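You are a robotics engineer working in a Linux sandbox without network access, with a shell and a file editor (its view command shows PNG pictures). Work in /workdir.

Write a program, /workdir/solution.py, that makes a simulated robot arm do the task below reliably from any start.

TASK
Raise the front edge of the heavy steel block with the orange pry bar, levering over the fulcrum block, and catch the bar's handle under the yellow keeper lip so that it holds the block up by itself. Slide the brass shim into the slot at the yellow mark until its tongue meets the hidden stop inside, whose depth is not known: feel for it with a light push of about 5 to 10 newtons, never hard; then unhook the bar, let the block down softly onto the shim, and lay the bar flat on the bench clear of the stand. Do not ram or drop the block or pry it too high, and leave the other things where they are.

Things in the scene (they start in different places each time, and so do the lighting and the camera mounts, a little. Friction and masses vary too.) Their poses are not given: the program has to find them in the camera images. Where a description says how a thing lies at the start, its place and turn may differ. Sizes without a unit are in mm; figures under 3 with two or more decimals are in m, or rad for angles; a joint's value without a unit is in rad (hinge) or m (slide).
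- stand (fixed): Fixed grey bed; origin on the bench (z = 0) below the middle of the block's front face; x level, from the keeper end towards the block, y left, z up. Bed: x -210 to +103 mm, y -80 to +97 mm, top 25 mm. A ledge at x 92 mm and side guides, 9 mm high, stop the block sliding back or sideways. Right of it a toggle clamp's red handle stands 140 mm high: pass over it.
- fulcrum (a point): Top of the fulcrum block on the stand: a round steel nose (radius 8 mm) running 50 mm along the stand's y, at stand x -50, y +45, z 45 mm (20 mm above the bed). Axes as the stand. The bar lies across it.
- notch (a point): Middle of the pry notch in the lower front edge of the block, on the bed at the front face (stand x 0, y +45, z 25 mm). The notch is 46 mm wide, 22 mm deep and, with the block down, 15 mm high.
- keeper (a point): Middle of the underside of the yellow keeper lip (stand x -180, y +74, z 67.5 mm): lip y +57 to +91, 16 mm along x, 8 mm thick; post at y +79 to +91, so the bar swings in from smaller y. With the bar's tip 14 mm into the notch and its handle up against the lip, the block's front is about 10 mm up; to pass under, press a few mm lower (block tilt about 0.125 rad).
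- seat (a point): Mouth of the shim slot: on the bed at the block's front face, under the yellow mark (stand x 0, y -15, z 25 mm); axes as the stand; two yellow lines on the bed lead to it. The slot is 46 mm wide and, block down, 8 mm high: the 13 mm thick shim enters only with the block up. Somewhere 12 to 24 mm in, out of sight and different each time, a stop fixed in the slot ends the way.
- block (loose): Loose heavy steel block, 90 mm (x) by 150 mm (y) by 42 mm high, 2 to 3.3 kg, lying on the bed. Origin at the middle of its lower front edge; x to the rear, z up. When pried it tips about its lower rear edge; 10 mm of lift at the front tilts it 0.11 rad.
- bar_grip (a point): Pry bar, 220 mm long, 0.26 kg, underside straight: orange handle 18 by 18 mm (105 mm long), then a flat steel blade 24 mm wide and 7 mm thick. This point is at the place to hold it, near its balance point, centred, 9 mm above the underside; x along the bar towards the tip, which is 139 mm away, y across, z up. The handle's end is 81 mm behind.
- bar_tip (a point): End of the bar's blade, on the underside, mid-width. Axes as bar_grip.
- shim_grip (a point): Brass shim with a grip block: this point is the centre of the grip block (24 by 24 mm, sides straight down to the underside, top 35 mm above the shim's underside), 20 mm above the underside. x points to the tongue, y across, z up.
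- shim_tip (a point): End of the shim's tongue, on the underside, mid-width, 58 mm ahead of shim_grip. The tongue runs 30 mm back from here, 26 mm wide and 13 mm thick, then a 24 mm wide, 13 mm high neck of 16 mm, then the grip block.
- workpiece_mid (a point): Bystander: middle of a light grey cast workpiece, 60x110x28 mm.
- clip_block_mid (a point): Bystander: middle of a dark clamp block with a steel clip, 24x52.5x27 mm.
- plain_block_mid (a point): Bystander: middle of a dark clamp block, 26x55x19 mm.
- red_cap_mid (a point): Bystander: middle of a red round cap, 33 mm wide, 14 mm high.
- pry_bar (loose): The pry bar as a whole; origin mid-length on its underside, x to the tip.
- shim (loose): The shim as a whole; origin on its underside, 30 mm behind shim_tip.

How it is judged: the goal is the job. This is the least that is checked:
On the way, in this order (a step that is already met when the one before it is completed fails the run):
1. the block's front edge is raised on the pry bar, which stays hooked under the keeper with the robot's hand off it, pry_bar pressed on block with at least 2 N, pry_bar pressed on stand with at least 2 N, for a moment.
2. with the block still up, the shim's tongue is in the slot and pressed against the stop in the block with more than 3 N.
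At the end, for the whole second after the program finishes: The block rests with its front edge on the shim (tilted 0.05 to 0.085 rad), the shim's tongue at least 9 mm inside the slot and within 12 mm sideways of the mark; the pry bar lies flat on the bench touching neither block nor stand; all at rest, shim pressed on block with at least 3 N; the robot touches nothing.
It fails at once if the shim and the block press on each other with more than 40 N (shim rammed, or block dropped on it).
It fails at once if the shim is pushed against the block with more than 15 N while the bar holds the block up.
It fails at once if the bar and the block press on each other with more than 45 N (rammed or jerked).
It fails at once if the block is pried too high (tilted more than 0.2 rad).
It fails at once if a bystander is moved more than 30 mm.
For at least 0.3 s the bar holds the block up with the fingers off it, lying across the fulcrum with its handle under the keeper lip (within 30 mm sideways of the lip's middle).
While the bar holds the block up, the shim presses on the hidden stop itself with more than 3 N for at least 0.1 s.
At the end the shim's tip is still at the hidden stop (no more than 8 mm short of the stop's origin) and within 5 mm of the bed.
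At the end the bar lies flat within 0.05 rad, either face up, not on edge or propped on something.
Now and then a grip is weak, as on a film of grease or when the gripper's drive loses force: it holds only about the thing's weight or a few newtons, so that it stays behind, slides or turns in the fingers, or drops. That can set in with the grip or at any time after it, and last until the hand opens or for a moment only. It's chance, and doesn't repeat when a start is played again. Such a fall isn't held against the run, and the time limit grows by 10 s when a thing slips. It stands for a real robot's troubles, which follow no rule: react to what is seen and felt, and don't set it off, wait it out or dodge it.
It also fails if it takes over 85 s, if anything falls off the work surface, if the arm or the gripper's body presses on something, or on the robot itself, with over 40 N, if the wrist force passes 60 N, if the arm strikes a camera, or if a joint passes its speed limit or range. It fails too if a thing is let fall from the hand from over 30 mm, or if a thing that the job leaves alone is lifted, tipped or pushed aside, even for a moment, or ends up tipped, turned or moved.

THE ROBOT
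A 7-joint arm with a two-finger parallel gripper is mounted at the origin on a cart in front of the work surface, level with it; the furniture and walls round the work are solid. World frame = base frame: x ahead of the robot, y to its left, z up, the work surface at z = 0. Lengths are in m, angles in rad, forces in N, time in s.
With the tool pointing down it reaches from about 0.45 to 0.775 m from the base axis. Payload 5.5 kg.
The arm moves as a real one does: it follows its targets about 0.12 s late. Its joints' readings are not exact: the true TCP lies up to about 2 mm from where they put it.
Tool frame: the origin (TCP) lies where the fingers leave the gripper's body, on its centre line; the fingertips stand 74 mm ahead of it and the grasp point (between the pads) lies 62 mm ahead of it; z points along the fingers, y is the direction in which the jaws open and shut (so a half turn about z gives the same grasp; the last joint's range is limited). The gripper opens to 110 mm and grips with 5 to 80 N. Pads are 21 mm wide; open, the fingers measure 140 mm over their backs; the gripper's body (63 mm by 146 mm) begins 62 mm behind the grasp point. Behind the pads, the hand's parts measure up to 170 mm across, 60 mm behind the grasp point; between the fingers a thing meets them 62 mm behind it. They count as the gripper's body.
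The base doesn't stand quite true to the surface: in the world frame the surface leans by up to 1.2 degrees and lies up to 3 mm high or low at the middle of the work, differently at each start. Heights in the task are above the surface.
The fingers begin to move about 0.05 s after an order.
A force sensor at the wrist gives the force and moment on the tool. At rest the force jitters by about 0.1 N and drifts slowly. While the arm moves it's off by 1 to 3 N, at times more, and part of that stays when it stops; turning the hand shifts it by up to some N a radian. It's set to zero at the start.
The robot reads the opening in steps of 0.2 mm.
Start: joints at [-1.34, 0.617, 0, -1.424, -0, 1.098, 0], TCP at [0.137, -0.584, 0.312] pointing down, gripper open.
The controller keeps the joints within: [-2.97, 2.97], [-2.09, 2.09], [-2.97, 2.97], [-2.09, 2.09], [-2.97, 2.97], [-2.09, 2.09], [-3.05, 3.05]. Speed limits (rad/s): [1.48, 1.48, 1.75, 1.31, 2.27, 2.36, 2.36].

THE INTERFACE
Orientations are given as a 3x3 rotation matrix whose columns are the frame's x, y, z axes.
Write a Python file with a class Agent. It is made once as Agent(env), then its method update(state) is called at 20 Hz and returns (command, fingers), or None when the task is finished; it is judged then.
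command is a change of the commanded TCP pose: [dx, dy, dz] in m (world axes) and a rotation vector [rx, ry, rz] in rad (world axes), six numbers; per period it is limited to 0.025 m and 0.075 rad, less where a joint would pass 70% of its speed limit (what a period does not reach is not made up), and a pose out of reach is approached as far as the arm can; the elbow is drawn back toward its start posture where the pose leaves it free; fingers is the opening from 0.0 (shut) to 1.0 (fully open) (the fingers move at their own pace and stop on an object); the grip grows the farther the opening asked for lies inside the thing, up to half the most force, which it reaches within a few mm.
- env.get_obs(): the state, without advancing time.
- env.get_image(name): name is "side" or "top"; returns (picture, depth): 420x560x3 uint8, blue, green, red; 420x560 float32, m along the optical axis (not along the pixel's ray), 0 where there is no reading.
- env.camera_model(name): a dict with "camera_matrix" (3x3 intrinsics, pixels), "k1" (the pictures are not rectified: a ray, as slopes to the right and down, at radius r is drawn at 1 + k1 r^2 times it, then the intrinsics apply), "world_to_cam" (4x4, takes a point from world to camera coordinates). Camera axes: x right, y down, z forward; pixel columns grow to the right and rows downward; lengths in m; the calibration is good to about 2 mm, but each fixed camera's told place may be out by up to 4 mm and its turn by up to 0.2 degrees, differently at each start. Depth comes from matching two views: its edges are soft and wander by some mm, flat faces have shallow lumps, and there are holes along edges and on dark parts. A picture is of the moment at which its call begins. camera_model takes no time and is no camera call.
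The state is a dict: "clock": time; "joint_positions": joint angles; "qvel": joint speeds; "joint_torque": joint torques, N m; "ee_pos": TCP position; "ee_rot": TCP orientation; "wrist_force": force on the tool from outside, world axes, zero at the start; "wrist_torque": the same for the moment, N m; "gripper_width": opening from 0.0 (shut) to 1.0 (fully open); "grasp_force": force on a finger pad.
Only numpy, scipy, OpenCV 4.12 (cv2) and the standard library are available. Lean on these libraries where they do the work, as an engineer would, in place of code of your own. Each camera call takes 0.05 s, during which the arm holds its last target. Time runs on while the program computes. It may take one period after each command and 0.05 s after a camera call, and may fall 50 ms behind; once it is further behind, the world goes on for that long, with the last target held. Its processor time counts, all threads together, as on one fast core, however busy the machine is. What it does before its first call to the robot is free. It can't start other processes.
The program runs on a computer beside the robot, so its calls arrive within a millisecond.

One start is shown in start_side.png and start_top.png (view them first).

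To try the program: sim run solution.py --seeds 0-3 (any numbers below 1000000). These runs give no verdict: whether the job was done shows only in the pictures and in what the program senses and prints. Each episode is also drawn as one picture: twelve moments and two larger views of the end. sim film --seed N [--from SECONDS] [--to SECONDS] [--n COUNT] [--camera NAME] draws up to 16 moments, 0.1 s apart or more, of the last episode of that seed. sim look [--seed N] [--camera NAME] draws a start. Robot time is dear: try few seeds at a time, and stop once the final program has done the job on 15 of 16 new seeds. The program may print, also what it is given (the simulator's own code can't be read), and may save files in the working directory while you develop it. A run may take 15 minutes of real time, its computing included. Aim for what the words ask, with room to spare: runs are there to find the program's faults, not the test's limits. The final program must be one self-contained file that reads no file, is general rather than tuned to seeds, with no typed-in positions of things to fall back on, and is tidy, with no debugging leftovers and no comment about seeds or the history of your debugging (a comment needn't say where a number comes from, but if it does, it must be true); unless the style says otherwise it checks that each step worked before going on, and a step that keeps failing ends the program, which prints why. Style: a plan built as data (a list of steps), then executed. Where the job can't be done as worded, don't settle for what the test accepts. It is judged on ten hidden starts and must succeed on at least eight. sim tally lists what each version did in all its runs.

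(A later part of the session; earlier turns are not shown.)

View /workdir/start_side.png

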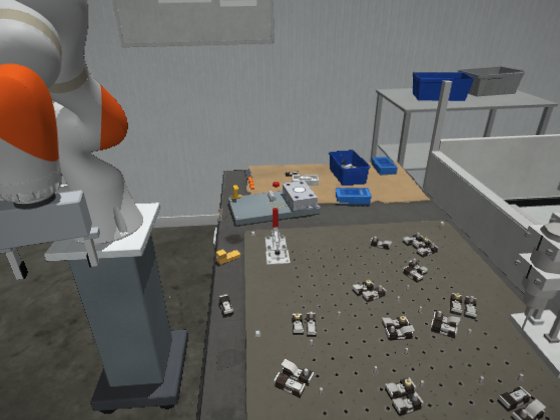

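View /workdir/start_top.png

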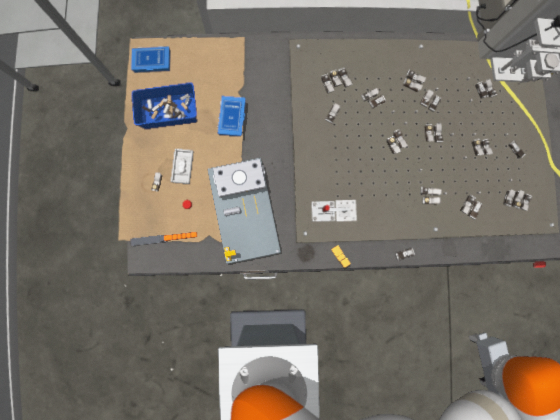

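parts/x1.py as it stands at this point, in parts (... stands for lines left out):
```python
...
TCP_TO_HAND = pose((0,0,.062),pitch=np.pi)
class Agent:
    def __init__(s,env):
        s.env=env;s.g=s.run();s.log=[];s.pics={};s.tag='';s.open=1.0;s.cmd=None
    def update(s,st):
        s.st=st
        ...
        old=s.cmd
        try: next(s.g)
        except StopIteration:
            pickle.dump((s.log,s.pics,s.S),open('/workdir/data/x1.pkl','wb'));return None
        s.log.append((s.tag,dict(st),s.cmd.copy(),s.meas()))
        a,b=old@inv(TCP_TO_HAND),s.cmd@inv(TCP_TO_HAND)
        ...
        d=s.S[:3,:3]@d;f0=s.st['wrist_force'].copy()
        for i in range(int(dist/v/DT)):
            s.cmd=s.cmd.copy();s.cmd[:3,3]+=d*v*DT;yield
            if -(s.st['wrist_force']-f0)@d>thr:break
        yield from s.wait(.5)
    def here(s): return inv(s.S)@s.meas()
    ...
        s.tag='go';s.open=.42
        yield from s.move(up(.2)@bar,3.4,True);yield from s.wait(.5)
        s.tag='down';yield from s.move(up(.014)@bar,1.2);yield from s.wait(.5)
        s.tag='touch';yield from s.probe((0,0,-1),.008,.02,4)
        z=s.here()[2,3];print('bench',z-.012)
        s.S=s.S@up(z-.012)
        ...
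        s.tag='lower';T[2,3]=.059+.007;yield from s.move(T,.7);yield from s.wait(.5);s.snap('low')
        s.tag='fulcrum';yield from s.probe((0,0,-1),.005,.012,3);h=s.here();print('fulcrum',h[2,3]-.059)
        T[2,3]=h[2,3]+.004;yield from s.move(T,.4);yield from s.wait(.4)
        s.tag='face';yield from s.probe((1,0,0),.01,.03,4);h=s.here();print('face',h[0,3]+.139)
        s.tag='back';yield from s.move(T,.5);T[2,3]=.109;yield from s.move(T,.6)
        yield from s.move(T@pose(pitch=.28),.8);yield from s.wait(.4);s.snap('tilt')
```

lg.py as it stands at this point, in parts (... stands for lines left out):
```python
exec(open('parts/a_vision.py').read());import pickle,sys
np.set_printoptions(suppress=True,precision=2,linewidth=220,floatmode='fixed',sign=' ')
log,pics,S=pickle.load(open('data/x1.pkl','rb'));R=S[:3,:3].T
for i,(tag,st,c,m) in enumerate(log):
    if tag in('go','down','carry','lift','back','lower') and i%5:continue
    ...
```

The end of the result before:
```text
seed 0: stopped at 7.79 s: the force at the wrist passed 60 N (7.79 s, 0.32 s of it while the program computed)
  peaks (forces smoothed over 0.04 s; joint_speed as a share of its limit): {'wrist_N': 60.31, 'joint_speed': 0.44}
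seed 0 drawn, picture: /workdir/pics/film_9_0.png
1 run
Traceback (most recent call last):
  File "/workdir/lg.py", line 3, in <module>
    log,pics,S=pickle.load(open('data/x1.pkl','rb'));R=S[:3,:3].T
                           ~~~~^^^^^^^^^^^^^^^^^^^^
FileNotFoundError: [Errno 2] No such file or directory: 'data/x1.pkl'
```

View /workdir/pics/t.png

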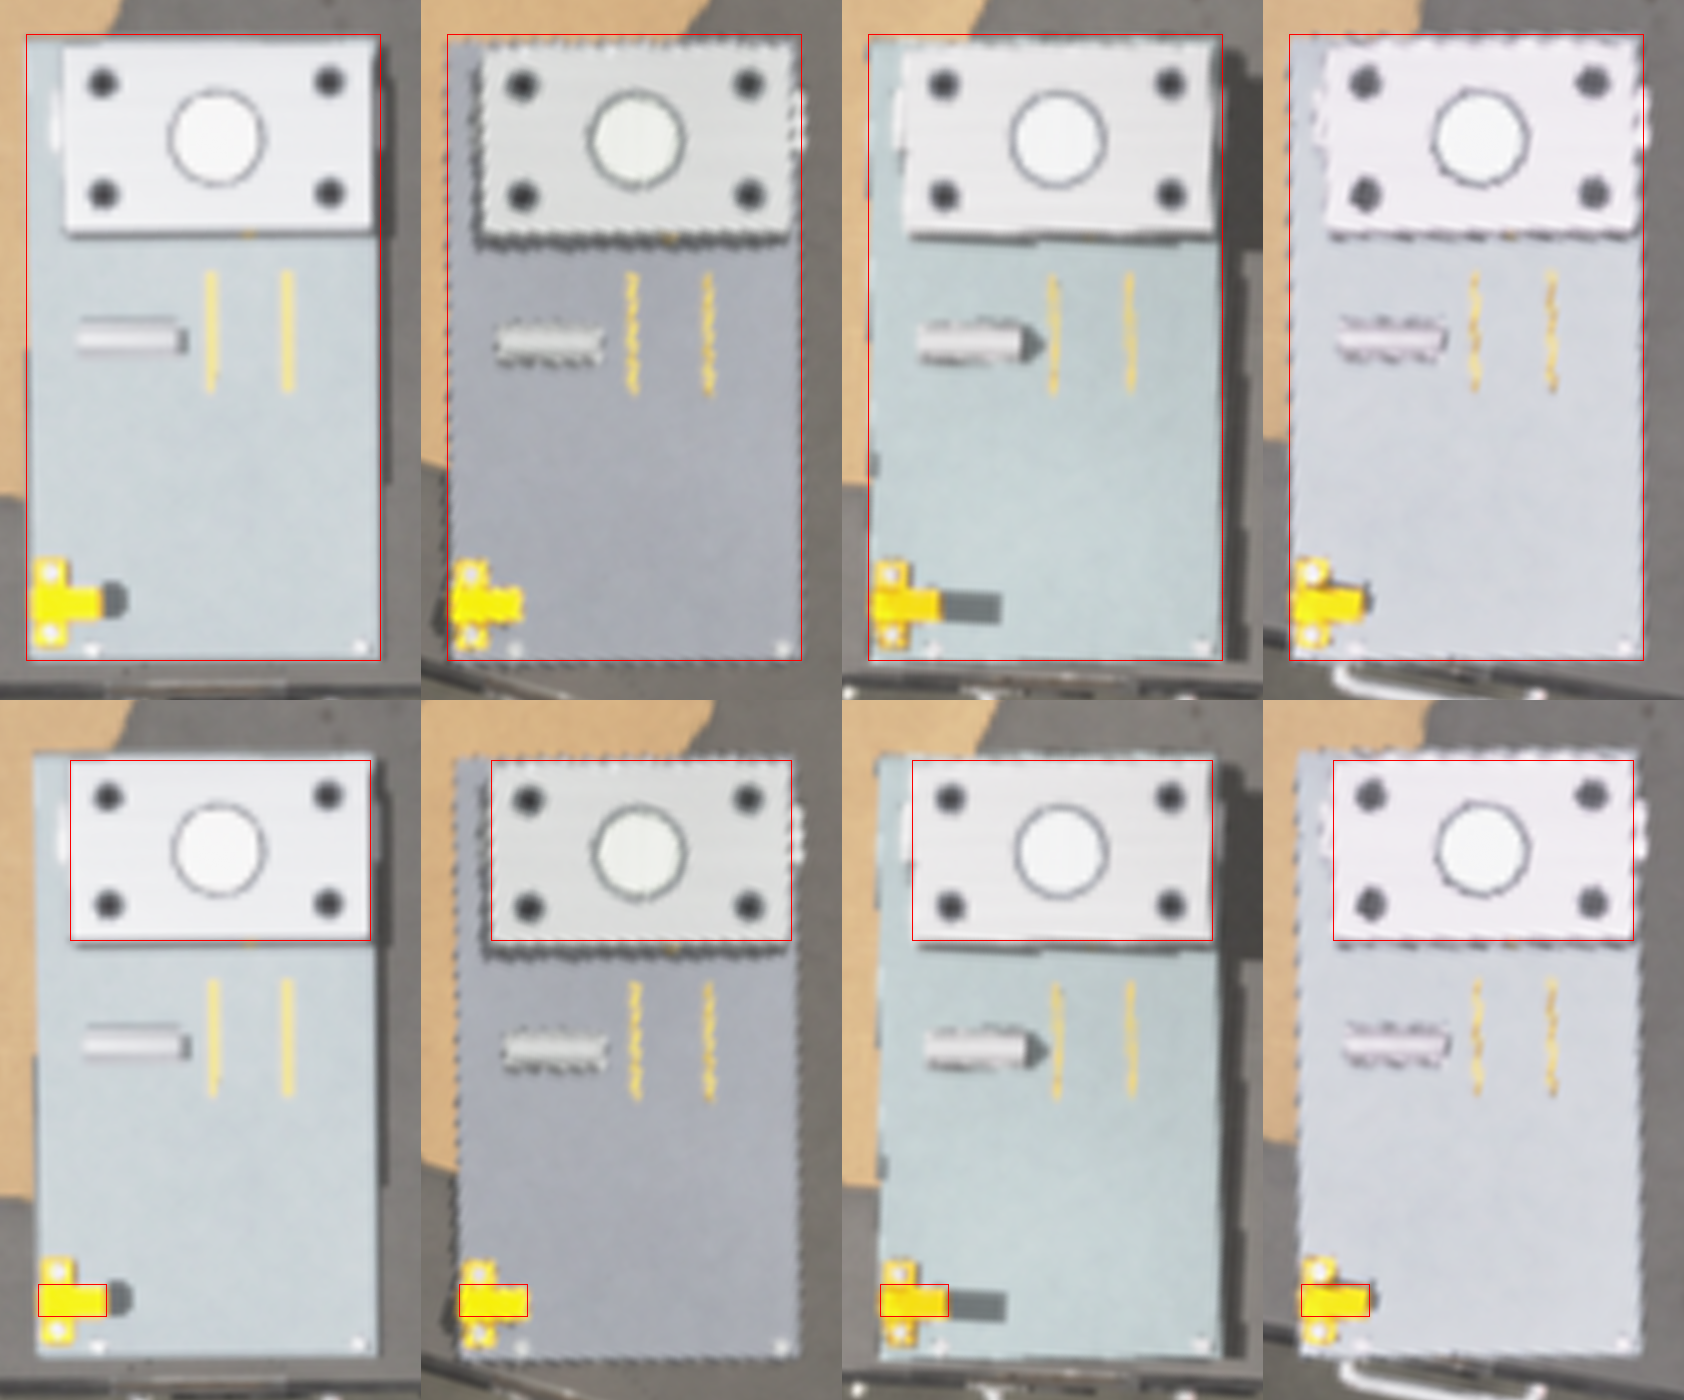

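```bash
cd /workdir; python3 - <<'E'
s=open('parts/x1.py').read()
s=s.replace("@d>thr:break","@d>thr:\n                s.cmd=s.cmd.copy();s.cmd[:3,3]-=d*(v*.2+.0003);break")
s=s.replace("(0,0,-1),.008,.02,4","(0,0,-1),.004,.02,3").replace("(1,0,0),.01,.03,4","(1,0,0),.006,.03,3")
s=s.replace("        a,b=old@","        s.f.write(pickle.dumps((s.log[-1],s.pics,s.S)));s.f.flush();s.pics={}\n        a,b=old@").replace("s.env=env;","s.env=env;s.f=open('/workdir/data/x1.pkl','wb');").replace("pickle.dump((s.log,s.pics,s.S),open('/workdir/data/x1.pkl','wb'));","")
open('parts/x1.py','w').write(s)
s=open('lg.py').read()
s=s.replace("log,pics,S=pickle.load(open('data/x1.pkl','rb'));","""f=open('data/x1.pkl','rb');log=[];pics={}
while 1:
    try:l,p,S=pickle.load(f);log.append(l);pics|=p
    except EOFError:break
""")
open('lg.py','w').write(s)
E
cat parts/a_vision.py parts/x1.py > x1.py; sim run x1.py --seeds 0; python3 lg.py > o.txt; wc o.txt; head -c 29000 o.txt
```

```text
seed 0: ran (26.92 s, 0.32 s of it while the program computed)
  peaks (forces smoothed over 0.04 s; joint_speed as a share of its limit): {'wrist_N': 11.19, 'joint_speed': 0.44}
  printed:
    bench 0.0016953535485674
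    fulcrum -0.00024068465436360986
    face -0.0017877778908294006
seed 0 drawn, picture: /workdir/pics/film_10_0.png
1 run
  281  4749 30861 o.txt
go       0.00 [-481.58 -608.37  251.10] [ 0.57  0.18 -0.02] [ 0.00  0.00  0.00] [-0.03 -0.02 -0.05] 110.1 0.0
go       0.87 [-476.30 -606.69  250.90] [14.82  4.94 -0.52] [-1.46 -0.79 -0.37] [-0.28  0.81  0.02] 52.6 0.0
go       1.12 [-446.82 -596.40  249.83] [30.62 12.57 -1.13] [-1.96  0.14 -0.07] [-0.46  0.74 -0.17] 46.2 0.0
go       1.37 [-393.32 -573.08  247.78] [42.57 23.33 -1.72] [-1.25  1.39 -1.02] [-0.36  0.45 -0.10] 46.2 0.0
go       1.62 [-322.65 -531.71  244.80] [48.52 37.01 -2.28] [-1.20  0.29  0.85] [-0.61  0.39  0.06] 46.2 0.0
go       1.87 [-244.86 -468.12  240.96] [47.04 51.70 -2.74] [ 0.49 -1.35  0.08] [-0.54  0.09 -0.13] 46.2 0.0
go       2.12 [-171.89 -381.65  236.42] [38.20 64.25 -3.07] [-0.99 -1.40  1.41] [-0.67 -0.09 -0.13] 46.2 0.0
go       2.37 [-114.94 -276.76  231.41] [24.03 71.55 -3.25] [-0.63 -0.57 -0.63] [-0.38 -0.39 -0.20] 46.2 0.0
go       2.62 [ -81.41 -162.53  226.21] [ 8.12 71.77 -3.21] [ 0.05 -0.77 -0.44] [-0.18 -0.44 -0.04] 46.2 0.0
go       2.87 [-72.80 -50.31 221.15] [-5.63 65.07 -2.97] [ 0.42 -1.23  0.41] [-0.14 -0.20 -0.08] 46.2 0.0
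go       3.12 [-84.64  49.38 216.55] [-14.35  53.35  -2.55] [ 0.56  0.23 -0.74] [ 0.07  0.00 -0.01] 46.2 0.0
go       3.37 [-108.37  129.36  212.69] [-16.86  39.14  -1.98] [-0.51 -1.19 -0.32] [ 0.13  0.18 -0.03] 46.2 0.0
go       3.62 [-134.21  186.41  209.80] [-13.74  24.47  -1.32] [-1.22 -0.34 -1.33] [ 0.01  0.35  0.01] 46.2 0.0
go       3.87 [-153.65  220.23  207.98] [-6.64 10.36 -0.58] [-0.37  0.21 -0.53] [ 0.01  0.56 -0.09] 46.2 0.0
go       4.12 [-161.16  231.90  207.32] [-0.27  0.42 -0.02] [-0.39 -0.85 -0.10] [-0.19  0.43 -0.10] 46.2 0.0
go       4.37 [-161.44  232.33  207.29] [ 0.01 -0.00  0.02] [-0.22 -0.79 -0.25] [-0.41  0.09 -0.04] 46.2 0.0
down     4.62 [-161.42  232.35  206.99] [-0.01 -0.02 -6.77] [-0.45 -1.07  0.69] [-0.33  0.12 -0.09] 46.2 0.0
down     4.87 [-161.27  232.41  188.17] [ -0.15  -0.08 -27.36] [-0.10 -1.33  1.65] [-0.57  0.21 -0.05] 46.2 0.0
down     5.12 [-161.19  232.46  139.70] [ -0.24  -0.13 -37.54] [-1.46 -0.84 -0.01] [-0.54  0.18  0.08] 46.2 0.0
down     5.37 [-161.29  232.43   80.71] [ -0.14  -0.11 -32.16] [-0.79 -0.84 -0.32] [-0.40  0.18 -0.14] 46.2 0.0
down     5.62 [-161.50  232.33   35.57] [  0.07  -0.00 -13.47] [-0.93 -0.41 -1.06] [-0.49  0.06 -0.08] 46.2 0.0
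down     5.87 [-161.53  232.30   21.60] [ 0.11  0.02 -0.29] [-0.33 -0.77 -0.15] [-0.38 -0.08 -0.19] 46.2 0.0
down     6.12 [-161.44  232.32   21.30] [ 0.01 -0.00  0.01] [-0.36 -0.72 -0.10] [-0.40  0.13 -0.10] 46.2 0.0
touch    6.22 [-161.44  232.31   21.29] [ 0.02  0.01 -0.19] [-0.43 -0.76 -0.08] [-0.60  0.07 -0.07] 46.2 0.0
touch    6.27 [-161.43  232.33   21.29] [ 0.00 -0.00 -0.38] [-0.38 -0.91  0.05] [-0.48  0.00 -0.14] 46.2 0.0
touch    6.32 [-161.43  232.33   21.23] [ 0.00 -0.01 -0.53] [-0.41 -0.82  0.10] [-0.41  0.03 -0.04] 46.2 0.0
touch    6.37 [-161.43  232.33   21.09] [ 0.00 -0.01 -0.59] [-0.41 -0.80 -0.02] [-0.48  0.08 -0.02] 46.2 0.0
touch    6.42 [-161.44  232.34   20.92] [ 0.01 -0.02 -0.61] [-0.49 -0.67 -0.04] [-0.60  0.13 -0.03] 46.2 0.0
touch    6.47 [-161.43  232.33   20.72] [ 0.01 -0.00 -0.62] [-0.56 -0.78  0.18] [-0.42  0.22 -0.05] 46.2 0.0
touch    6.52 [-161.43  232.33   20.53] [ 0.00 -0.00 -0.63] [-0.58 -0.90  0.02] [-0.55 -0.02 -0.12] 46.2 0.0
touch    6.57 [-161.43  232.32   20.32] [ 0.00  0.00 -0.62] [-0.59 -1.01 -0.05] [-0.46 -0.10  0.00] 46.2 0.0
touch    6.62 [-161.44  232.33   20.13] [ 0.01 -0.00 -0.62] [-0.47 -0.55  0.14] [-0.42  0.08 -0.05] 46.2 0.0
touch    6.67 [-161.43  232.33   19.93] [ 0.00 -0.01 -0.63] [-0.28 -0.79  0.05] [-0.41  0.01 -0.03] 46.2 0.0
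touch    6.72 [-161.43  232.33   19.73] [ 0.01 -0.00 -0.62] [-0.43 -0.77  0.18] [-0.33  0.05 -0.07] 46.2 0.0
touch    6.77 [-161.43  232.33   19.53] [ 0.00 -0.00 -0.62] [-0.50 -0.77 -0.03] [-0.40  0.19 -0.06] 46.2 0.0
touch    6.82 [-161.44  232.33   19.32] [ 0.01 -0.00 -0.62] [-0.47 -0.68 -0.03] [-0.38  0.27 -0.12] 46.2 0.0
touch    6.87 [-161.44  232.33   19.13] [ 0.01 -0.00 -0.62] [-0.58 -0.55  0.02] [-0.36  0.17 -0.03] 46.2 0.0
touch    6.92 [-161.43  232.34   18.93] [ 0.00 -0.02 -0.63] [-0.78 -0.63  0.23] [-0.48  0.10 -0.11] 46.2 0.0
touch    6.97 [-161.43  232.34   18.73] [ 0.00 -0.01 -0.63] [-0.73 -0.74  0.15] [-0.40  0.16 -0.25] 46.2 0.0
touch    7.02 [-161.43  232.33   18.54] [-0.00 -0.01 -0.63] [-0.66 -0.66 -0.01] [-0.42  0.23 -0.07] 46.2 0.0
touch    7.07 [-161.44  232.32   18.32] [ 0.01  0.00 -0.62] [-0.67 -0.74  0.15] [-0.62  0.21 -0.09] 46.2 0.0
touch    7.12 [-161.44  232.32   18.12] [ 0.01  0.00 -0.62] [-0.64 -0.57  0.09] [-0.53  0.13 -0.06] 46.2 0.0
touch    7.17 [-161.43  232.33   17.93] [-0.00 -0.00 -0.63] [-0.54 -0.46  0.40] [-0.33  0.12  0.01] 46.2 0.0
touch    7.22 [-161.43  232.32   17.73] [ 0.01  0.00 -0.62] [-0.62 -0.50  0.00] [-0.34  0.08 -0.10] 46.2 0.0
touch    7.27 [-161.43  232.32   17.53] [ 0.00 -0.00 -0.62] [-0.67 -0.46 -0.08] [-0.33  0.14  0.07] 46.2 0.0
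touch    7.32 [-161.44  232.34   17.32] [ 0.02 -0.01 -0.62] [-0.35 -0.74 -0.02] [-0.52  0.13  0.02] 46.2 0.0
touch    7.37 [-161.43  232.33   17.13] [ 0.01 -0.01 -0.62] [-0.42 -0.66  0.03] [-0.49  0.14  0.05] 46.2 0.0
touch    7.42 [-161.43  232.32   16.93] [-0.00  0.00 -0.63] [-0.62 -0.76 -0.09] [-0.56  0.10 -0.20] 46.2 0.0
touch    7.47 [-161.43  232.33   16.73] [ 0.01 -0.01 -0.63] [-0.36 -0.92 -0.08] [-0.46  0.10 -0.27] 46.2 0.0
touch    7.52 [-161.44  232.33   16.52] [ 0.01 -0.00 -0.62] [-0.21 -0.82  0.05] [-0.51  0.09 -0.10] 46.2 0.0
touch    7.57 [-161.43  232.32   16.33] [-0.00 -0.00 -0.63] [-0.18 -0.70 -0.01] [-0.37  0.08 -0.22] 46.2 0.0
touch    7.62 [-161.43  232.32   16.13] [ 0.01  0.00 -0.62] [-0.22 -0.67 -0.04] [-0.49  0.11 -0.16] 46.2 0.0
touch    7.67 [-161.44  232.32   15.93] [ 0.01  0.00 -0.62] [-0.25 -0.61 -0.29] [-0.42  0.03 -0.04] 46.2 0.0
touch    7.72 [-161.43  232.33   15.73] [ 0.00 -0.01 -0.63] [-0.05 -0.53 -0.08] [-0.51  0.05 -0.07] 46.2 0.0
touch    7.77 [-161.43  232.33   15.53] [ 0.01 -0.00 -0.63] [-0.16 -0.60 -0.07] [-0.45 -0.00  0.06] 46.2 0.0
touch    7.82 [-161.43  232.33   15.33] [ 0.00 -0.01 -0.62] [-0.11 -0.45 -0.05] [-0.41  0.10 -0.06] 46.2 0.0
touch    7.87 [-161.43  232.32   15.12] [ 0.00  0.00 -0.62] [-0.12 -0.67  0.06] [-0.41 -0.06 -0.13] 46.2 0.0
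touch    7.92 [-161.43  232.33   14.93] [ 0.00 -0.01 -0.62] [-0.21 -0.23  0.09] [-0.49  0.01  0.03] 46.2 0.0
touch    7.97 [-161.43  232.33   14.73] [ 0.00 -0.01 -0.63] [-0.29 -0.74 -0.01] [-0.39  0.02 -0.00] 46.2 0.0
touch    8.02 [-161.44  232.32   14.52] [ 0.01  0.00 -0.62] [-0.29 -0.89  0.09] [-0.57 -0.03 -0.13] 46.2 0.0
touch    8.07 [-161.43  232.33   14.33] [ 0.00 -0.00 -0.63] [-0.32 -0.56  0.13] [-0.42  0.11 -0.06] 46.2 0.0
touch    8.12 [-161.43  232.33   14.13] [ 0.00 -0.00 -0.62] [-0.32 -0.59  0.20] [-0.36 -0.00 -0.03] 46.2 0.0
touch    8.17 [-161.44  232.33   13.92] [ 0.02 -0.00 -0.62] [-0.42 -0.70  0.13] [-0.33  0.11  0.07] 46.2 0.0
touch    8.22 [-161.43  232.33   13.73] [ 0.00 -0.00 -0.62] [-0.44 -0.71  0.21] [-0.36  0.02 -0.07] 46.2 0.0
touch    8.27 [-161.43  232.33   13.53] [ 0.00 -0.01 -0.63] [-0.36 -0.65  0.13] [-0.50  0.03 -0.10] 46.2 0.0
touch    8.32 [-161.44  232.31   13.32] [ 0.01  0.01 -0.62] [-0.42 -0.74  0.29] [-0.53  0.07 -0.09] 46.2 0.0
touch    8.37 [-161.43  232.32   13.12] [ 0.01  0.00 -0.62] [-0.47 -1.08  0.08] [-0.60  0.12  0.07] 46.2 0.0
touch    8.42 [-161.44  232.33   12.92] [ 0.01 -0.00 -0.62] [-0.53 -0.82  0.34] [-0.62  0.21 -0.02] 46.2 0.0
touch    8.47 [-161.44  232.32   12.73] [ 0.01  0.00 -0.62] [-0.62 -0.88  0.28] [-0.50  0.13  0.02] 46.2 0.0
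touch    8.52 [-161.43  232.33   12.53] [ 0.00 -0.00 -0.63] [-0.54 -0.76  0.14] [-0.58 -0.05  0.00] 46.2 0.0
touch    8.57 [-161.43  232.32   12.33] [ 0.00 -0.00 -0.63] [-0.26 -0.75  0.01] [-0.43  0.08 -0.12] 46.2 0.0
touch    8.62 [-161.44  232.33   12.13] [ 0.01 -0.01 -0.62] [-0.48 -1.18  0.07] [-0.48  0.15 -0.16] 46.2 0.0
touch    8.67 [-161.43  232.33   11.93] [ 0.00 -0.00 -0.62] [-0.51 -1.06 -0.03] [-0.44  0.18 -0.05] 46.2 0.0
touch    8.72 [-161.43  232.33   11.73] [ 0.00 -0.00 -0.62] [-0.39 -0.91  0.37] [-0.40  0.17 -0.03] 46.2 0.0
touch    8.77 [-161.44  232.34   11.53] [ 0.01 -0.01 -0.62] [-0.20 -0.82  0.01] [-0.56 -0.01 -0.16] 46.2 0.0
touch    8.82 [-161.43  232.32   11.33] [ 0.00 -0.00  0.67] [-2.25 -1.49  8.16] [-2.55  0.74 -0.42] 46.2 4.5
touch    8.87 [-161.41  232.34   11.31] [-0.02 -0.02  0.69] [-4.24 -2.59 13.73] [-4.83  3.76 -0.78] 46.2 6.9
touch    8.92 [-161.44  232.32   11.47] [ 0.01  0.00  0.53] [-0.72 -0.91  0.12] [-0.69  0.22  0.01] 46.2 0.0
touch    8.97 [-161.43  232.33   11.74] [-0.00 -0.00  0.27] [-0.68 -1.14  0.43] [-0.55  0.02  0.04] 46.2 0.0
touch    9.02 [-161.41  232.33   11.90] [-0.01 -0.01  0.10] [-0.54 -0.93  0.31] [-0.43  0.17 -0.05] 46.2 0.0
touch    9.07 [-161.43  232.33   11.95] [ 0.01 -0.01  0.05] [-0.65 -1.08 -0.03] [-0.57  0.19 -0.32] 46.2 0.0
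touch    9.12 [-161.42  232.33   11.99] [-0.00 -0.01  0.02] [-0.63 -1.10 -0.01] [-0.48  0.19 -0.07] 46.2 0.0
touch    9.17 [-161.43  232.33   11.99] [ 0.00 -0.00  0.01] [-0.61 -1.01  0.11] [-0.51  0.23 -0.06] 46.2 0.0
touch    9.22 [-161.43  232.33   12.00] [-0.00 -0.01 -0.00] [-0.64 -1.15  0.10] [-0.60  0.25 -0.03] 46.2 0.0
touch    9.27 [-161.43  232.33   12.00] [-0.00 -0.01  0.00] [-0.44 -0.97  0.17] [-0.55  0.17 -0.10] 46.2 0.0
grip     9.32 [-161.43  232.33   12.00] [ 0.00 -0.01  0.14] [-0.60 -1.01 -0.01] [-0.49  0.17 -0.23] 46.2 0.0
grip     9.37 [-161.43  232.34   12.01] [ 0.00 -0.01  0.50] [-0.42 -1.04 -0.03] [-0.52  0.22  0.01] 46.2 0.0
grip     9.42 [-161.45  232.32   12.05] [ 0.02  0.00  0.95] [-0.59 -1.01 -0.04] [-0.64  0.26 -0.18] 46.2 0.0
grip     9.47 [-161.45  232.31   12.22] [ 0.03  0.02  1.28] [-0.51 -1.16 -0.08] [-0.65  0.15 -0.06] 46.2 0.0
grip     9.52 [-161.44  232.32   12.54] [ 0.02 -0.00  1.32] [-0.59 -1.03 -0.30] [-0.56  0.11  0.03] 46.2 0.0
grip     9.57 [-161.45  232.32   12.96] [ 0.02 -0.00  1.04] [-0.41 -1.06  0.07] [-0.42  0.26 -0.24] 46.2 0.0
grip     9.62 [-161.43  232.32   13.39] [ 0.00  0.01  0.61] [-0.24 -1.03  0.23] [-0.51  0.25 -0.13] 46.2 0.0
grip     9.67 [-161.43  232.32   13.71] [-0.00 -0.00  0.29] [-0.68 -1.28  0.30] [-0.55  0.15 -0.22] 46.2 0.0
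grip     9.72 [-161.42  232.33   13.88] [-0.01 -0.00  0.12] [-0.67 -1.18 -0.05] [-0.52 -0.05 -0.11] 37.2 0.0
grip     9.77 [-161.51  232.32   13.94] [ 0.08  0.00  0.06] [-3.65 -2.10 -0.47] [-1.58  2.53 -0.20] 20.3 0.0
grip     9.82 [-161.45  232.31   13.95] [ 0.02  0.02  0.05] [-0.46 -1.27 -2.19] [-0.74  0.03 -0.10] 17.8 39.9
grip     9.87 [-161.47  232.30   13.95] [ 0.04  0.02  0.05] [-0.36 -1.11 -2.22] [-0.68 -0.02 -0.08] 17.8 39.9
grip     9.92 [-161.47  232.30   13.94] [ 0.04  0.02  0.06] [-0.34 -1.02 -2.12] [-0.42 -0.21 -0.07] 17.8 39.9
grip     9.97 [-161.47  232.30   13.95] [ 0.04  0.02  0.05] [-0.48 -1.14 -2.25] [-0.41 -0.14 -0.17] 17.8 39.9
grip    10.02 [-161.46  232.30   13.95] [ 0.03  0.02  0.05] [-0.51 -1.10 -1.97] [-0.53 -0.24 -0.14] 17.8 39.9
grip    10.07 [-161.48  232.30   13.94] [ 0.05  0.02  0.06] [-0.34 -1.17 -1.95] [-0.47 -0.18 -0.29] 17.8 39.9
grip    10.12 [-161.48  232.30   13.94] [ 0.05  0.02  0.06] [-0.15 -1.12 -1.98] [-0.46 -0.19 -0.12] 17.8 39.9
grip    10.17 [-161.47  232.31   13.95] [ 0.04  0.02  0.05] [-0.48 -0.99 -1.96] [-0.40 -0.21 -0.11] 17.8 39.9
grip    10.22 [-161.47  232.31   13.95] [ 0.04  0.01  0.05] [-0.36 -1.10 -1.99] [-0.41 -0.19 -0.26] 17.8 39.9
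grip    10.27 [-161.46  232.30   13.95] [ 0.03  0.03  0.05] [-0.30 -0.90 -2.10] [-0.36 -0.21 -0.16] 17.8 39.9
grip    10.32 [-161.47  232.30   13.95] [ 0.04  0.02  0.05] [-0.36 -1.16 -1.98] [-0.53 -0.27 -0.25] 17.8 39.9
grip    10.37 [-161.48  232.29   13.94] [ 0.05  0.03  0.06] [-0.45 -1.03 -1.92] [-0.43 -0.12 -0.18] 17.8 39.9
grip    10.42 [-161.47  232.30   13.95] [ 0.05  0.02  0.05] [-0.39 -1.09 -1.78] [-0.51 -0.19 -0.22] 17.8 39.9
grip    10.47 [-161.47  232.31   13.95] [ 0.04  0.02  0.05] [-0.19 -0.95 -1.78] [-0.49 -0.12 -0.11] 17.8 39.9
grip    10.52 [-161.47  232.30   13.95] [ 0.04  0.02  0.05] [-0.30 -0.98 -1.98] [-0.47 -0.12 -0.26] 17.8 39.9
grip    10.57 [-161.48  232.30   13.94] [ 0.05  0.03  0.06] [-0.39 -1.16 -1.91] [-0.43 -0.19 -0.39] 17.8 39.9
grip    10.62 [-161.46  232.30   13.96] [ 0.03  0.02  0.04] [-0.34 -1.03 -1.74] [-0.40 -0.07 -0.23] 17.8 39.9
grip    10.67 [-161.48  232.30   13.95] [ 0.05  0.02  0.05] [-0.23 -1.00 -1.82] [-0.52 -0.29 -0.27] 17.8 39.9
grip    10.72 [-161.47  232.31   13.95] [ 0.04  0.01  0.05] [-0.29 -1.07 -1.80] [-0.54 -0.22 -0.11] 17.8 39.9
grip    10.77 [-161.47  232.31   13.96] [ 0.04  0.02  0.04] [-0.34 -0.98 -1.72] [-0.47 -0.47 -0.23] 17.8 39.9
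lift    10.97 [-161.47  232.30   13.97] [ 0.04  0.02  2.36] [-0.36 -0.99 -2.53] [-0.44  0.09 -0.22] 17.8 39.9
lift    11.22 [-161.59  232.23   23.06] [  0.16   0.09  16.88] [-1.23 -0.28 -4.90] [-0.77  0.30 -0.17] 17.8 39.9
lift    11.47 [-161.48  232.29   53.14] [  0.05   0.03  23.04] [-0.60 -1.22 -4.30] [-0.79  0.20 -0.13] 17.8 39.9
lift    11.72 [-161.38  232.32   88.06] [-0.05  0.01 15.77] [-0.43 -1.62 -1.61] [-0.76 -0.08 -0.24] 17.8 39.9
lift    11.97 [-161.38  232.35  107.39] [-0.04 -0.02  1.61] [-0.24 -0.87 -2.13] [-0.67  0.07  0.00] 17.8 39.9
lift    12.22 [-161.50  232.29  108.91] [ 0.07  0.04  0.09] [-0.52 -0.76 -2.85] [-0.92  0.09 -0.10] 17.8 39.9
carry   12.57 [-161.50  232.29  108.92] [ 0.09 -1.18  0.08] [-0.39 -0.55 -2.94] [-0.62 -0.03 -0.04] 17.8 39.9
carry   12.82 [-161.50  227.38  108.89] [ 0.25 -9.59  0.11] [-0.88 -0.34 -2.94] [-0.30  0.15  0.01] 17.8 39.9
carry   13.07 [-161.20  209.05  108.91] [  0.27 -17.40   0.09] [ 0.05  0.52 -2.52] [-0.23  0.26 -0.22] 17.8 39.9
carry   13.32 [-160.81  179.21  108.90] [  0.32 -22.52   0.10] [-0.31 -0.78 -2.65] [-0.46  0.46 -0.09] 17.8 39.9
carry   13.57 [-160.33  142.44  108.91] [  0.31 -24.21   0.09] [-1.18  0.24 -2.92] [-0.52  0.44 -0.03] 17.8 39.9
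carry   13.82 [-159.86  104.32  108.92] [  0.28 -22.21   0.08] [-1.62 -1.55 -2.88] [-0.61  0.49 -0.11] 17.8 39.9
carry   14.07 [-159.47   70.69  108.92] [  0.24 -16.85   0.08] [-0.39  0.34 -1.68] [-0.79  0.57 -0.22] 17.8 39.9
carry   14.32 [-159.19   46.62  108.94] [ 0.16 -8.89  0.06] [-0.94 -0.58 -2.27] [-0.78  0.46 -0.26] 17.8 39.9
carry   14.57 [-159.08   35.85  108.94] [ 0.08 -0.85  0.06] [-0.69 -0.86 -2.50] [-0.70  0.45 -0.16] 17.8 39.9
carry   14.82 [-159.08   35.00  108.94] [ 0.08  0.00  0.06] [-0.65 -0.04 -2.80] [-0.18  0.38 -0.13] 17.8 39.9
lower   15.17 [-159.08   35.01  108.93] [ 0.08 -0.01 -2.06] [-0.78  0.05 -2.51] [-0.24  0.42 -0.15] 17.8 39.9
lower   15.42 [-158.97   35.03  100.86] [ -0.03  -0.03 -13.36] [-0.92 -0.49 -1.11] [-0.19  0.53 -0.01] 17.8 39.9
lower   15.67 [-159.06   35.00   78.98] [  0.06  -0.00 -10.85] [ 0.25 -0.22 -3.30] [-0.28  0.49 -0.07] 17.8 39.9
lower   15.92 [-159.18   34.98   66.48] [ 0.18  0.02 -0.48] [-0.59  0.05 -3.18] [-0.24  0.56 -0.12] 17.8 39.9
lower   16.17 [-159.09   35.00   65.94] [ 0.09  0.00  0.06] [-0.65  0.05 -2.41] [-0.15  0.42 -0.13] 17.8 39.9
fulcrum 16.32 [-159.09   34.99   65.94] [ 0.09  0.01 -0.19] [-0.81  0.14 -2.55] [-0.30  0.48 -0.04] 17.8 39.9
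fulcrum 16.47 [-159.08   34.99   65.94] [ 0.08  0.01 -0.44] [-0.88  0.03 -2.31] [-0.21  0.54 -0.16] 17.8 39.9
fulcrum 16.52 [-159.07   34.97   65.86] [ 0.07  0.03 -0.61] [-0.79  0.20 -2.17] [-0.25  0.45 -0.07] 17.8 39.9
fulcrum 16.57 [-159.07   35.01   65.69] [ 0.07 -0.01 -0.69] [-0.62  0.29 -2.40] [-0.16  0.41  0.01] 17.8 39.9
fulcrum 16.62 [-159.08   35.02   65.46] [ 0.08 -0.02 -0.71] [-0.71 -0.08 -2.46] [-0.07  0.44 -0.01] 17.8 39.9
fulcrum 16.67 [-159.08   35.00   65.22] [ 0.08 -0.00 -0.72] [-0.75  0.18 -2.39] [-0.17  0.38 -0.05] 17.8 39.9
fulcrum 16.72 [-159.08   35.01   64.97] [ 0.08 -0.01 -0.72] [-0.82  0.37 -2.51] [-0.20  0.48 -0.10] 17.8 39.9
fulcrum 16.77 [-159.08   35.01   64.73] [ 0.08 -0.01 -0.73] [-0.89 -0.08 -2.62] [-0.10  0.48 -0.02] 17.8 39.9
fulcrum 16.82 [-159.08   34.99   64.48] [ 0.08  0.01 -0.73] [-0.54  0.05 -2.61] [-0.22  0.54  0.01] 17.8 39.9
fulcrum 16.87 [-159.08   35.00   64.23] [ 0.08  0.00 -0.73] [-0.52 -0.08 -2.49] [-0.26  0.47 -0.03] 17.8 39.9
fulcrum 16.92 [-159.09   34.99   63.97] [ 0.09  0.01 -0.72] [-0.54 -0.21 -2.56] [-0.30  0.58 -0.16] 17.8 39.9
fulcrum 16.97 [-159.08   35.00   63.73] [ 0.08 -0.00 -0.73] [-0.75 -0.46 -2.61] [-0.18  0.53  0.00] 17.8 39.9
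fulcrum 17.02 [-159.08   34.99   63.48] [ 0.08  0.01 -0.73] [-0.57 -0.26 -2.41] [-0.24  0.44 -0.10] 17.8 39.9
fulcrum 17.07 [-159.08   34.99   63.23] [ 0.08  0.01 -0.73] [-0.55 -0.44 -2.38] [-0.48  0.48 -0.17] 17.8 39.9
fulcrum 17.12 [-159.09   34.99   62.98] [ 0.09  0.01 -0.73] [-0.52 -0.09 -2.11] [-0.19  0.29 -0.11] 17.8 39.9
fulcrum 17.17 [-159.09   34.99   62.73] [ 0.09  0.01 -0.73] [-0.65 -0.18 -2.23] [-0.22  0.53 -0.09] 17.8 39.9
fulcrum 17.22 [-159.09   35.00   62.47] [ 0.09  0.00 -0.72] [-0.58 -0.22 -2.64] [-0.24  0.39 -0.00] 17.8 39.9
fulcrum 17.27 [-159.08   35.00   62.23] [ 0.08 -0.00 -0.73] [-0.63 -0.27 -2.43] [-0.37  0.39  0.05] 17.8 39.9
fulcrum 17.32 [-159.09   35.00   61.98] [ 0.09  0.00 -0.73] [-0.60 -0.33 -2.51] [-0.32  0.61 -0.03] 17.8 39.9
fulcrum 17.37 [-159.08   35.00   61.72] [ 0.08  0.00 -0.72] [-0.64 -0.37 -2.63] [-0.42  0.45 -0.20] 17.8 39.9
fulcrum 17.42 [-159.08   35.00   61.48] [ 0.08  0.00 -0.73] [-0.72 -0.44 -2.78] [-0.38  0.50 -0.00] 17.8 39.9
fulcrum 17.47 [-159.08   34.99   61.23] [ 0.08  0.01 -0.73] [-0.60 -0.67 -2.55] [-0.45  0.44 -0.01] 17.8 39.9
fulcrum 17.52 [-159.08   34.99   60.98] [ 0.08  0.01 -0.73] [-0.71 -0.42 -2.80] [-0.43  0.45 -0.06] 17.8 39.9
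fulcrum 17.57 [-159.08   34.99   60.74] [ 0.08  0.01 -0.74] [-0.81 -0.15 -3.26] [-0.39  0.44 -0.10] 17.8 39.9
fulcrum 17.62 [-159.09   35.00   60.48] [ 0.09  0.00 -0.73] [-0.74 -0.31 -2.89] [-0.44  0.53 -0.05] 17.8 39.9
fulcrum 17.67 [-159.08   34.99   60.23] [ 0.08  0.01 -0.73] [-1.03 -0.45 -2.73] [-0.34  0.51 -0.13] 17.8 39.9
fulcrum 17.72 [-159.07   35.00   59.98] [ 0.07 -0.00 -0.73] [-1.20  0.05 -2.83] [-0.29  0.43  0.08] 17.8 39.9
fulcrum 17.77 [-159.08   35.00   59.73] [ 0.08  0.00 -0.73] [-1.08 -0.24 -2.75] [-0.16  0.52 -0.13] 17.8 39.9
fulcrum 17.82 [-159.09   34.99   59.47] [ 0.09  0.01 -0.72] [-0.93 -0.24 -2.57] [-0.12  0.58 -0.20] 17.8 39.9
fulcrum 17.87 [-159.08   35.00   59.23] [ 0.08 -0.00 -0.73] [-0.76 -0.09 -2.56] [-0.08  0.56  0.00] 17.8 39.9
fulcrum 17.92 [-159.09   35.00   58.97] [ 0.09 -0.00 -0.72] [-0.69  0.07 -2.64] [-0.16  0.42 -0.14] 17.8 39.9
fulcrum 17.97 [-159.08   34.99   58.73] [ 0.08  0.01 -0.73] [-0.90 -0.07 -1.51] [-0.33 -0.12 -0.06] 17.8 39.9
fulcrum 18.02 [-159.06   34.99   58.50] [ 0.06  0.01 -0.75] [-1.22 -0.08 -1.00] [-0.12 -0.58 -0.07] 17.8 39.9
fulcrum 18.07 [-159.03   35.00   58.26] [ 0.03 -0.00 -0.76] [-1.12  0.15  0.32] [-0.10 -0.96 -0.15] 17.8 39.9
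fulcrum 18.12 [-159.00   35.01   58.03] [ 0.00 -0.01  0.77] [-1.16 -0.01  0.97] [-0.21 -1.74 -0.20] 17.8 39.9
fulcrum 18.17 [-158.98   35.00   57.83] [-0.02 -0.00  0.97] [-1.29 -0.03  0.95] [-0.26 -2.36 -0.14] 17.8 39.9
fulcrum 18.22 [-159.01   35.00   58.06] [ 0.01  0.00  0.74] [-1.22 -0.50  0.49] [-0.18 -1.61 -0.05] 17.8 39.9
fulcrum 18.27 [-158.97   35.00   58.46] [-0.03  0.00  0.34] [-0.55 -0.19 -0.89] [-0.08 -1.48  0.02] 17.8 39.9
fulcrum 18.32 [-158.98   35.01   58.66] [-0.02 -0.01  0.14] [-0.31 -0.41 -1.56] [-0.21 -0.89 -0.11] 17.8 39.9
fulcrum 18.37 [-159.01   35.00   58.72] [ 0.01  0.00  0.08] [-0.51 -0.46 -1.81] [-0.27 -0.49 -0.05] 17.8 39.9
fulcrum 18.42 [-159.03   35.01   58.74] [ 0.03 -0.01  0.06] [-0.47 -0.38 -2.00] [-0.26 -0.38 -0.02] 17.8 39.9
fulcrum 18.47 [-159.03   35.01   58.75] [ 0.03 -0.01  0.05] [-0.39 -0.47 -2.07] [-0.23 -0.45  0.11] 17.8 39.9
fulcrum 18.52 [-159.03   35.00   58.75] [ 0.03  0.00  0.05] [-0.41 -0.42 -1.89] [-0.35 -0.28  0.03] 17.8 39.9
fulcrum 18.57 [-159.03   34.99   58.76] [ 0.03  0.01  0.04] [-0.44 -0.33 -1.82] [-0.33 -0.41 -0.06] 17.8 39.9
fulcrum 18.62 [-159.04   34.99   58.76] [ 0.04  0.01  0.19] [-0.55 -0.41 -1.84] [-0.42 -0.46 -0.09] 17.8 39.9
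fulcrum 18.67 [-159.04   35.01   58.77] [ 0.04 -0.01  0.61] [-0.57 -0.43 -2.03] [-0.43 -0.54 -0.02] 17.8 39.9
fulcrum 18.72 [-159.06   35.01   58.81] [ 0.06 -0.01  1.21] [-0.53 -0.38 -2.20] [-0.39 -0.02 -0.11] 17.8 39.9
fulcrum 18.77 [-159.09   34.99   59.01] [ 0.09  0.01  1.77] [-0.70 -0.38 -2.81] [-0.37  0.43 -0.11] 17.8 39.9
fulcrum 18.82 [-159.10   35.00   59.40] [ 0.10 -0.00  2.14] [-0.69  0.21 -2.82] [-0.25  0.37 -0.24] 17.8 39.9
fulcrum 18.87 [-159.09   34.99   59.98] [ 0.09  0.01  2.20] [-0.57 -0.10 -2.84] [-0.40  0.40  0.04] 17.8 39.9
fulcrum 18.92 [-159.08   35.00   60.66] [ 0.08  0.00  1.95] [-0.23 -0.27 -2.66] [-0.27  0.37  0.00] 17.8 39.9
fulcrum 18.97 [-159.09   35.00   61.34] [ 0.09  0.00  1.42] [-0.57 -0.21 -2.73] [-0.34  0.50  0.02] 17.8 39.9
fulcrum 19.02 [-159.08   35.00   61.93] [ 0.08  0.00  0.83] [-0.53 -0.63 -2.64] [-0.29  0.56  0.02] 17.8 39.9
fulcrum 19.07 [-159.06   35.00   62.34] [ 0.06 -0.00  0.42] [-0.66 -0.44 -2.58] [-0.41  0.41  0.05] 17.8 39.9
fulcrum 19.12 [-159.07   35.00   62.55] [ 0.07  0.00  0.21] [-0.44 -0.25 -2.39] [-0.36  0.35  0.12] 17.8 39.9
fulcrum 19.17 [-159.07   35.00   62.65] [ 0.07  0.00  0.11] [-0.31 -0.15 -2.70] [-0.21  0.48 -0.20] 17.8 39.9
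fulcrum 19.22 [-159.06   34.99   62.69] [ 0.06  0.01  0.07] [-0.45 -0.06 -2.61] [-0.20  0.28  0.04] 17.8 39.9
fulcrum 19.27 [-159.07   34.99   62.69] [ 0.07  0.01  0.07] [-0.51 -0.14 -2.83] [-0.23  0.51 -0.04] 17.8 39.9
fulcrum 19.32 [-159.07   34.99   62.70] [ 0.07  0.01  0.06] [-0.49 -0.20 -2.88] [-0.16  0.46  0.01] 17.8 39.9
fulcrum 19.37 [-159.07   34.99   62.71] [ 0.07  0.01  0.05] [-0.64 -0.24 -2.77] [-0.28  0.48 -0.08] 17.8 39.9
face    19.42 [-159.08   35.00   62.70] [ 0.38  0.00  0.05] [-0.50 -0.27 -2.65] [-0.17  0.56 -0.09] 17.8 39.9
face    19.47 [-159.08   34.99   62.71] [ 0.68  0.01  0.05] [-0.80 -0.23 -2.76] [-0.22  0.44  0.01] 17.8 39.9
face    19.52 [-159.00   34.96   62.70] [ 0.90  0.04  0.05] [-0.61 -0.20 -2.62] [-0.29  0.39 -0.01] 17.8 39.9
face    19.57 [-158.78   34.96   62.70] [ 0.98  0.04  0.06] [-0.40 -0.23 -2.54] [-0.12  0.40 -0.00] 17.8 39.9
face    19.62 [-158.51   34.99   62.70] [ 1.01  0.01  0.06] [-0.34  0.10 -2.62] [-0.10  0.45 -0.13] 17.8 39.9
face    19.67 [-158.22   35.04   62.70] [ 1.02 -0.04  0.06] [-0.67  0.17 -2.76] [-0.15  0.42  0.08] 17.8 39.9
face    19.72 [-157.92   35.00   62.71] [ 1.02 -0.00  0.05] [-0.74 -0.12 -2.41] [-0.37  0.49 -0.04] 17.8 39.9
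face    19.77 [-157.63   35.00   62.70] [ 1.03  0.00  0.06] [-0.51 -0.14 -2.47] [-0.07  0.47  0.01] 17.8 39.9
face    19.82 [-157.34   35.00   62.70] [ 1.04  0.00  0.06] [-0.78 -0.28 -2.35] [-0.28  0.46 -0.15] 17.8 39.9
face    19.87 [-157.02   34.99   62.70] [ 1.02  0.01  0.06] [-0.82 -0.51 -2.67] [-0.29  0.52 -0.02] 17.8 39.9
face    19.92 [-156.73   35.00   62.70] [ 1.03 -0.00  0.06] [-0.63 -0.30 -2.51] [-0.11  0.51  0.08] 17.8 39.9
face    19.97 [-156.43   35.00   62.70] [ 1.03  0.00  0.06] [-0.61 -0.34 -2.38] [-0.27  0.52 -0.10] 17.8 39.9
face    20.02 [-156.13   34.99   62.70] [ 1.03  0.01  0.06] [-0.73  0.01 -2.67] [-0.26  0.42  0.03] 17.8 39.9
face    20.07 [-155.83   34.99   62.70] [ 1.03  0.01  0.06] [-0.49 -0.03 -2.76] [-0.33  0.57 -0.03] 17.8 39.9
face    20.12 [-155.53   35.00   62.70] [ 1.03 -0.00  0.06] [-0.74 -0.02 -2.44] [-0.17  0.52 -0.01] 17.8 39.9
face    20.17 [-155.23   35.00   62.70] [ 1.03  0.00  0.06] [-0.70 -0.14 -2.43] [-0.17  0.54  0.04] 17.8 39.9
face    20.22 [-154.92   34.99   62.71] [ 1.02  0.01  0.05] [-0.92 -0.15 -2.46] [-0.21  0.39 -0.04] 17.8 39.9
face    20.27 [-154.63   35.00   62.70] [ 1.03 -0.00  0.06] [-0.67 -0.23 -2.64] [-0.27  0.44 -0.18] 17.8 39.9
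face    20.32 [-154.34   34.99   62.69] [ 1.04  0.01  0.07] [-0.58 -0.19 -2.46] [-0.27  0.58  0.04] 17.8 39.9
face    20.37 [-154.02   35.00   62.70] [ 1.02  0.00  0.06] [-0.86 -0.50 -2.43] [-0.46  0.43  0.03] 17.8 39.9
face    20.42 [-153.74   35.00   62.69] [ 1.04  0.00  0.07] [-0.64 -0.26 -2.61] [-0.33  0.41 -0.07] 17.8 39.9
face    20.47 [-153.42   35.00   62.70] [ 1.02  0.00  0.06] [-0.68 -0.40 -2.56] [-0.37  0.38 -0.07] 17.8 39.9
face    20.52 [-153.13   35.00   62.70] [ 1.03  0.00  0.06] [-0.72 -0.34 -2.68] [-0.29  0.42 -0.08] 17.8 39.9
face    20.57 [-152.84   35.00   62.70] [ 1.04  0.00  0.06] [-0.51 -0.27 -2.70] [-0.17  0.40  0.03] 17.8 39.9
face    20.62 [-152.53   34.99   62.70] [ 1.03  0.01  0.06] [-0.38 -0.15 -2.80] [-0.31  0.47  0.01] 17.8 39.9
face    20.67 [-152.23   34.99   62.70] [ 1.03  0.01  0.06] [-0.40 -0.10 -2.85] [-0.18  0.36 -0.04] 17.8 39.9
face    20.72 [-151.93   34.99   62.70] [ 1.03  0.01  0.06] [-0.58 -0.21 -2.76] [-0.13  0.44 -0.09] 17.8 39.9
face    20.77 [-151.63   35.00   62.70] [ 1.03 -0.00  0.06] [-0.82 -0.05 -2.59] [-0.26  0.52 -0.03] 17.8 39.9
face    20.82 [-151.32   34.99   62.70] [ 1.02  0.01  0.06] [-0.76 -0.18 -2.59] [-0.29  0.51 -0.07] 17.8 39.9
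face    20.87 [-151.03   35.00   62.70] [ 1.03  0.00  0.06] [-0.71 -0.18 -2.51] [-0.36  0.61 -0.17] 17.8 39.9
face    20.92 [-150.73   34.99   62.70] [ 1.03  0.01  0.06] [-1.08 -0.18 -2.83] [-0.24  0.59 -0.03] 17.8 39.9
face    20.97 [-150.43   34.99   62.70] [ 1.03  0.01  0.06] [-0.66 -0.30 -2.82] [-0.30  0.62  0.01] 17.8 39.9
face    21.02 [-150.13   34.99   62.70] [ 1.03  0.01  0.06] [-0.93 -0.00 -2.50] [-0.20  0.52 -0.02] 17.8 39.9
face    21.07 [-149.83   34.99   62.69] [ 1.03  0.01  0.07] [-0.74 -0.25 -2.52] [-0.25  0.48 -0.05] 17.8 39.9
face    21.12 [-149.53   35.00   62.70] [ 1.03 -0.00  0.06] [-0.71  0.03 -2.71] [-0.21  0.56 -0.12] 17.8 39.9
face    21.17 [-149.23   35.00   62.70] [ 1.03 -0.00  0.06] [-0.69 -0.12 -2.43] [-0.24  0.59 -0.18] 17.8 39.9
face    21.22 [-148.92   34.99   62.70] [ 1.02  0.01  0.06] [-0.43 -0.29 -2.26] [-0.21  0.57 -0.04] 17.8 39.9
face    21.27 [-148.63   34.99   62.70] [ 1.03  0.01  0.06] [-0.64  0.00 -2.29] [-0.14  0.60 -0.02] 17.8 39.9
face    21.32 [-148.33   35.00   62.70] [ 1.03  0.00  0.06] [-1.01  0.24 -2.76] [-0.14  0.54 -0.06] 17.8 39.9
face    21.37 [-148.03   35.00   62.70] [ 1.03 -0.00  0.06] [-0.91  0.01 -2.29] [-0.27  0.47  0.03] 17.8 39.9
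face    21.42 [-147.74   35.00   62.69] [ 1.04  0.00  0.07] [-0.78  0.20 -2.30] [-0.14  0.52 -0.11] 17.8 39.9
face    21.47 [-147.44   34.99   62.69] [ 1.04  0.01  0.07] [-0.92 -0.08 -2.63] [-0.16  0.53 -0.02] 17.8 39.9
face    21.52 [-147.13   34.99   62.70] [ 1.03  0.01  0.06] [-0.88  0.00 -2.54] [-0.05  0.58  0.00] 17.8 39.9
face    21.57 [-146.83   34.99   62.70] [ 1.03  0.01  0.06] [-0.57  0.25 -2.81] [-0.20  0.55 -0.07] 17.8 39.9
face    21.62 [-146.54   34.98   62.69] [ 1.04  0.02  0.07] [-0.73  0.07 -2.74] [-0.17  0.50 -0.04] 17.8 39.9
face    21.67 [-146.23   35.00   62.70] [ 1.03  0.00  0.06] [-0.64  0.14 -2.97] [-0.24  0.47 -0.08] 17.8 39.9
face    21.72 [-145.93   35.00   62.70] [ 1.03 -0.00  0.06] [-0.59 -0.04 -2.71] [-0.34  0.50 -0.09] 17.8 39.9
face    21.77 [-145.64   34.99   62.69] [ 1.04  0.01  0.07] [-0.49  0.39 -2.41] [-0.12  0.45  0.06] 17.8 39.9
face    21.82 [-145.33   34.99   62.69] [ 1.03  0.01  0.07] [-0.37  0.21 -2.63] [-0.00  0.39 -0.02] 17.8 39.9
face    21.87 [-145.03   34.99   62.70] [ 1.03  0.01  0.06] [-0.52 -0.02 -2.28] [-0.12  0.53 -0.11] 17.8 39.9
face    21.92 [-144.73   34.99   62.70] [ 1.03  0.01  0.06] [-0.74  0.00 -2.17] [-0.14  0.51 -0.18] 17.8 39.9
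face    21.97 [-144.43   34.99   62.70] [ 1.03  0.01  0.06] [-0.84  0.07 -2.51] [-0.11  0.59 -0.22] 17.8 39.9
face    22.02 [-144.13   34.99   62.70] [ 1.03  0.01  0.06] [-0.72  0.02 -2.60] [-0.19  0.66 -0.03] 17.8 39.9
face    22.07 [-143.82   34.99   62.70] [ 1.02  0.01  0.06] [-0.58 -0.09 -2.17] [-0.21  0.49 -0.02] 17.8 39.9
face    22.12 [-143.53   34.98   62.70] [ 1.03  0.02  0.06] [-0.65 -0.24 -2.51] [-0.31  0.48 -0.09] 17.8 39.9
face    22.17 [-143.23   34.99   62.69] [ 1.03  0.01  0.07] [-0.85 -0.04 -2.67] [-0.35  0.51 -0.04] 17.8 39.9
face    22.22 [-142.93   35.00   62.70] [ 1.03 -0.00  0.06] [-0.73 -0.15 -2.58] [-0.21  0.54 -0.25] 17.8 39.9
face    22.27 [-142.62   34.98   62.70] [ 1.02  0.02  0.06] [-0.83  0.07 -2.45] [-0.28  0.38 -0.11] 17.8 39.9
face    22.32 [-142.33   34.99   62.70] [ 1.03  0.01  0.06] [-0.71  0.20 -2.49] [-0.17  0.63 -0.09] 17.8 39.9
face    22.37 [-142.03   35.00   62.70] [ 1.03  0.00  0.06] [-0.76  0.43 -2.53] [-0.20  0.54 -0.11] 17.8 39.9
face    22.42 [-141.74   34.99   62.69] [ 1.04  0.01  0.07] [-0.83  0.04 -2.59] [-0.08  0.52 -0.11] 17.8 39.9
face    22.47 [-141.42   35.00   62.70] [ 1.02  0.00  0.06] [-0.91  0.06 -2.68] [-0.27  0.43 -0.13] 17.8 39.9
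face    22.52 [-141.13   34.99   62.70] [ 1.03  0.01  0.06] [-0.77  0.34 -2.47] [-0.21  0.47 -0.18] 17.8 39.9
face    22.57 [-140.83   35.00   62.70] [ 1.03 -0.00  0.06] [-0.68 -0.18 -2.51] [-0.23  0.32 -0.17] 17.8 39.9
face    22.62 [-140.54   35.00   62.69] [ 1.04  0.00  0.07] [-0.99 -0.20 -2.51] [-0.19  0.60 -0.18] 17.8 39.9
face    22.67 [-140.24   34.99   62.70] [ 1.04  0.01  0.06] [-2.87 -0.47 -2.25] [-0.55  4.67 -0.03] 17.8 39.9
face    22.72 [-140.19   34.98   62.64] [-0.51  0.02  0.12] [-5.16 -0.48 -2.03] [-0.55  8.20  0.15] 17.8 39.9
face    22.77 [-140.01   34.99   62.62] [-0.69  0.01  0.14] [-3.89  0.01 -1.86] [ 0.29  6.50  0.58] 17.8 39.9
face    22.8
```

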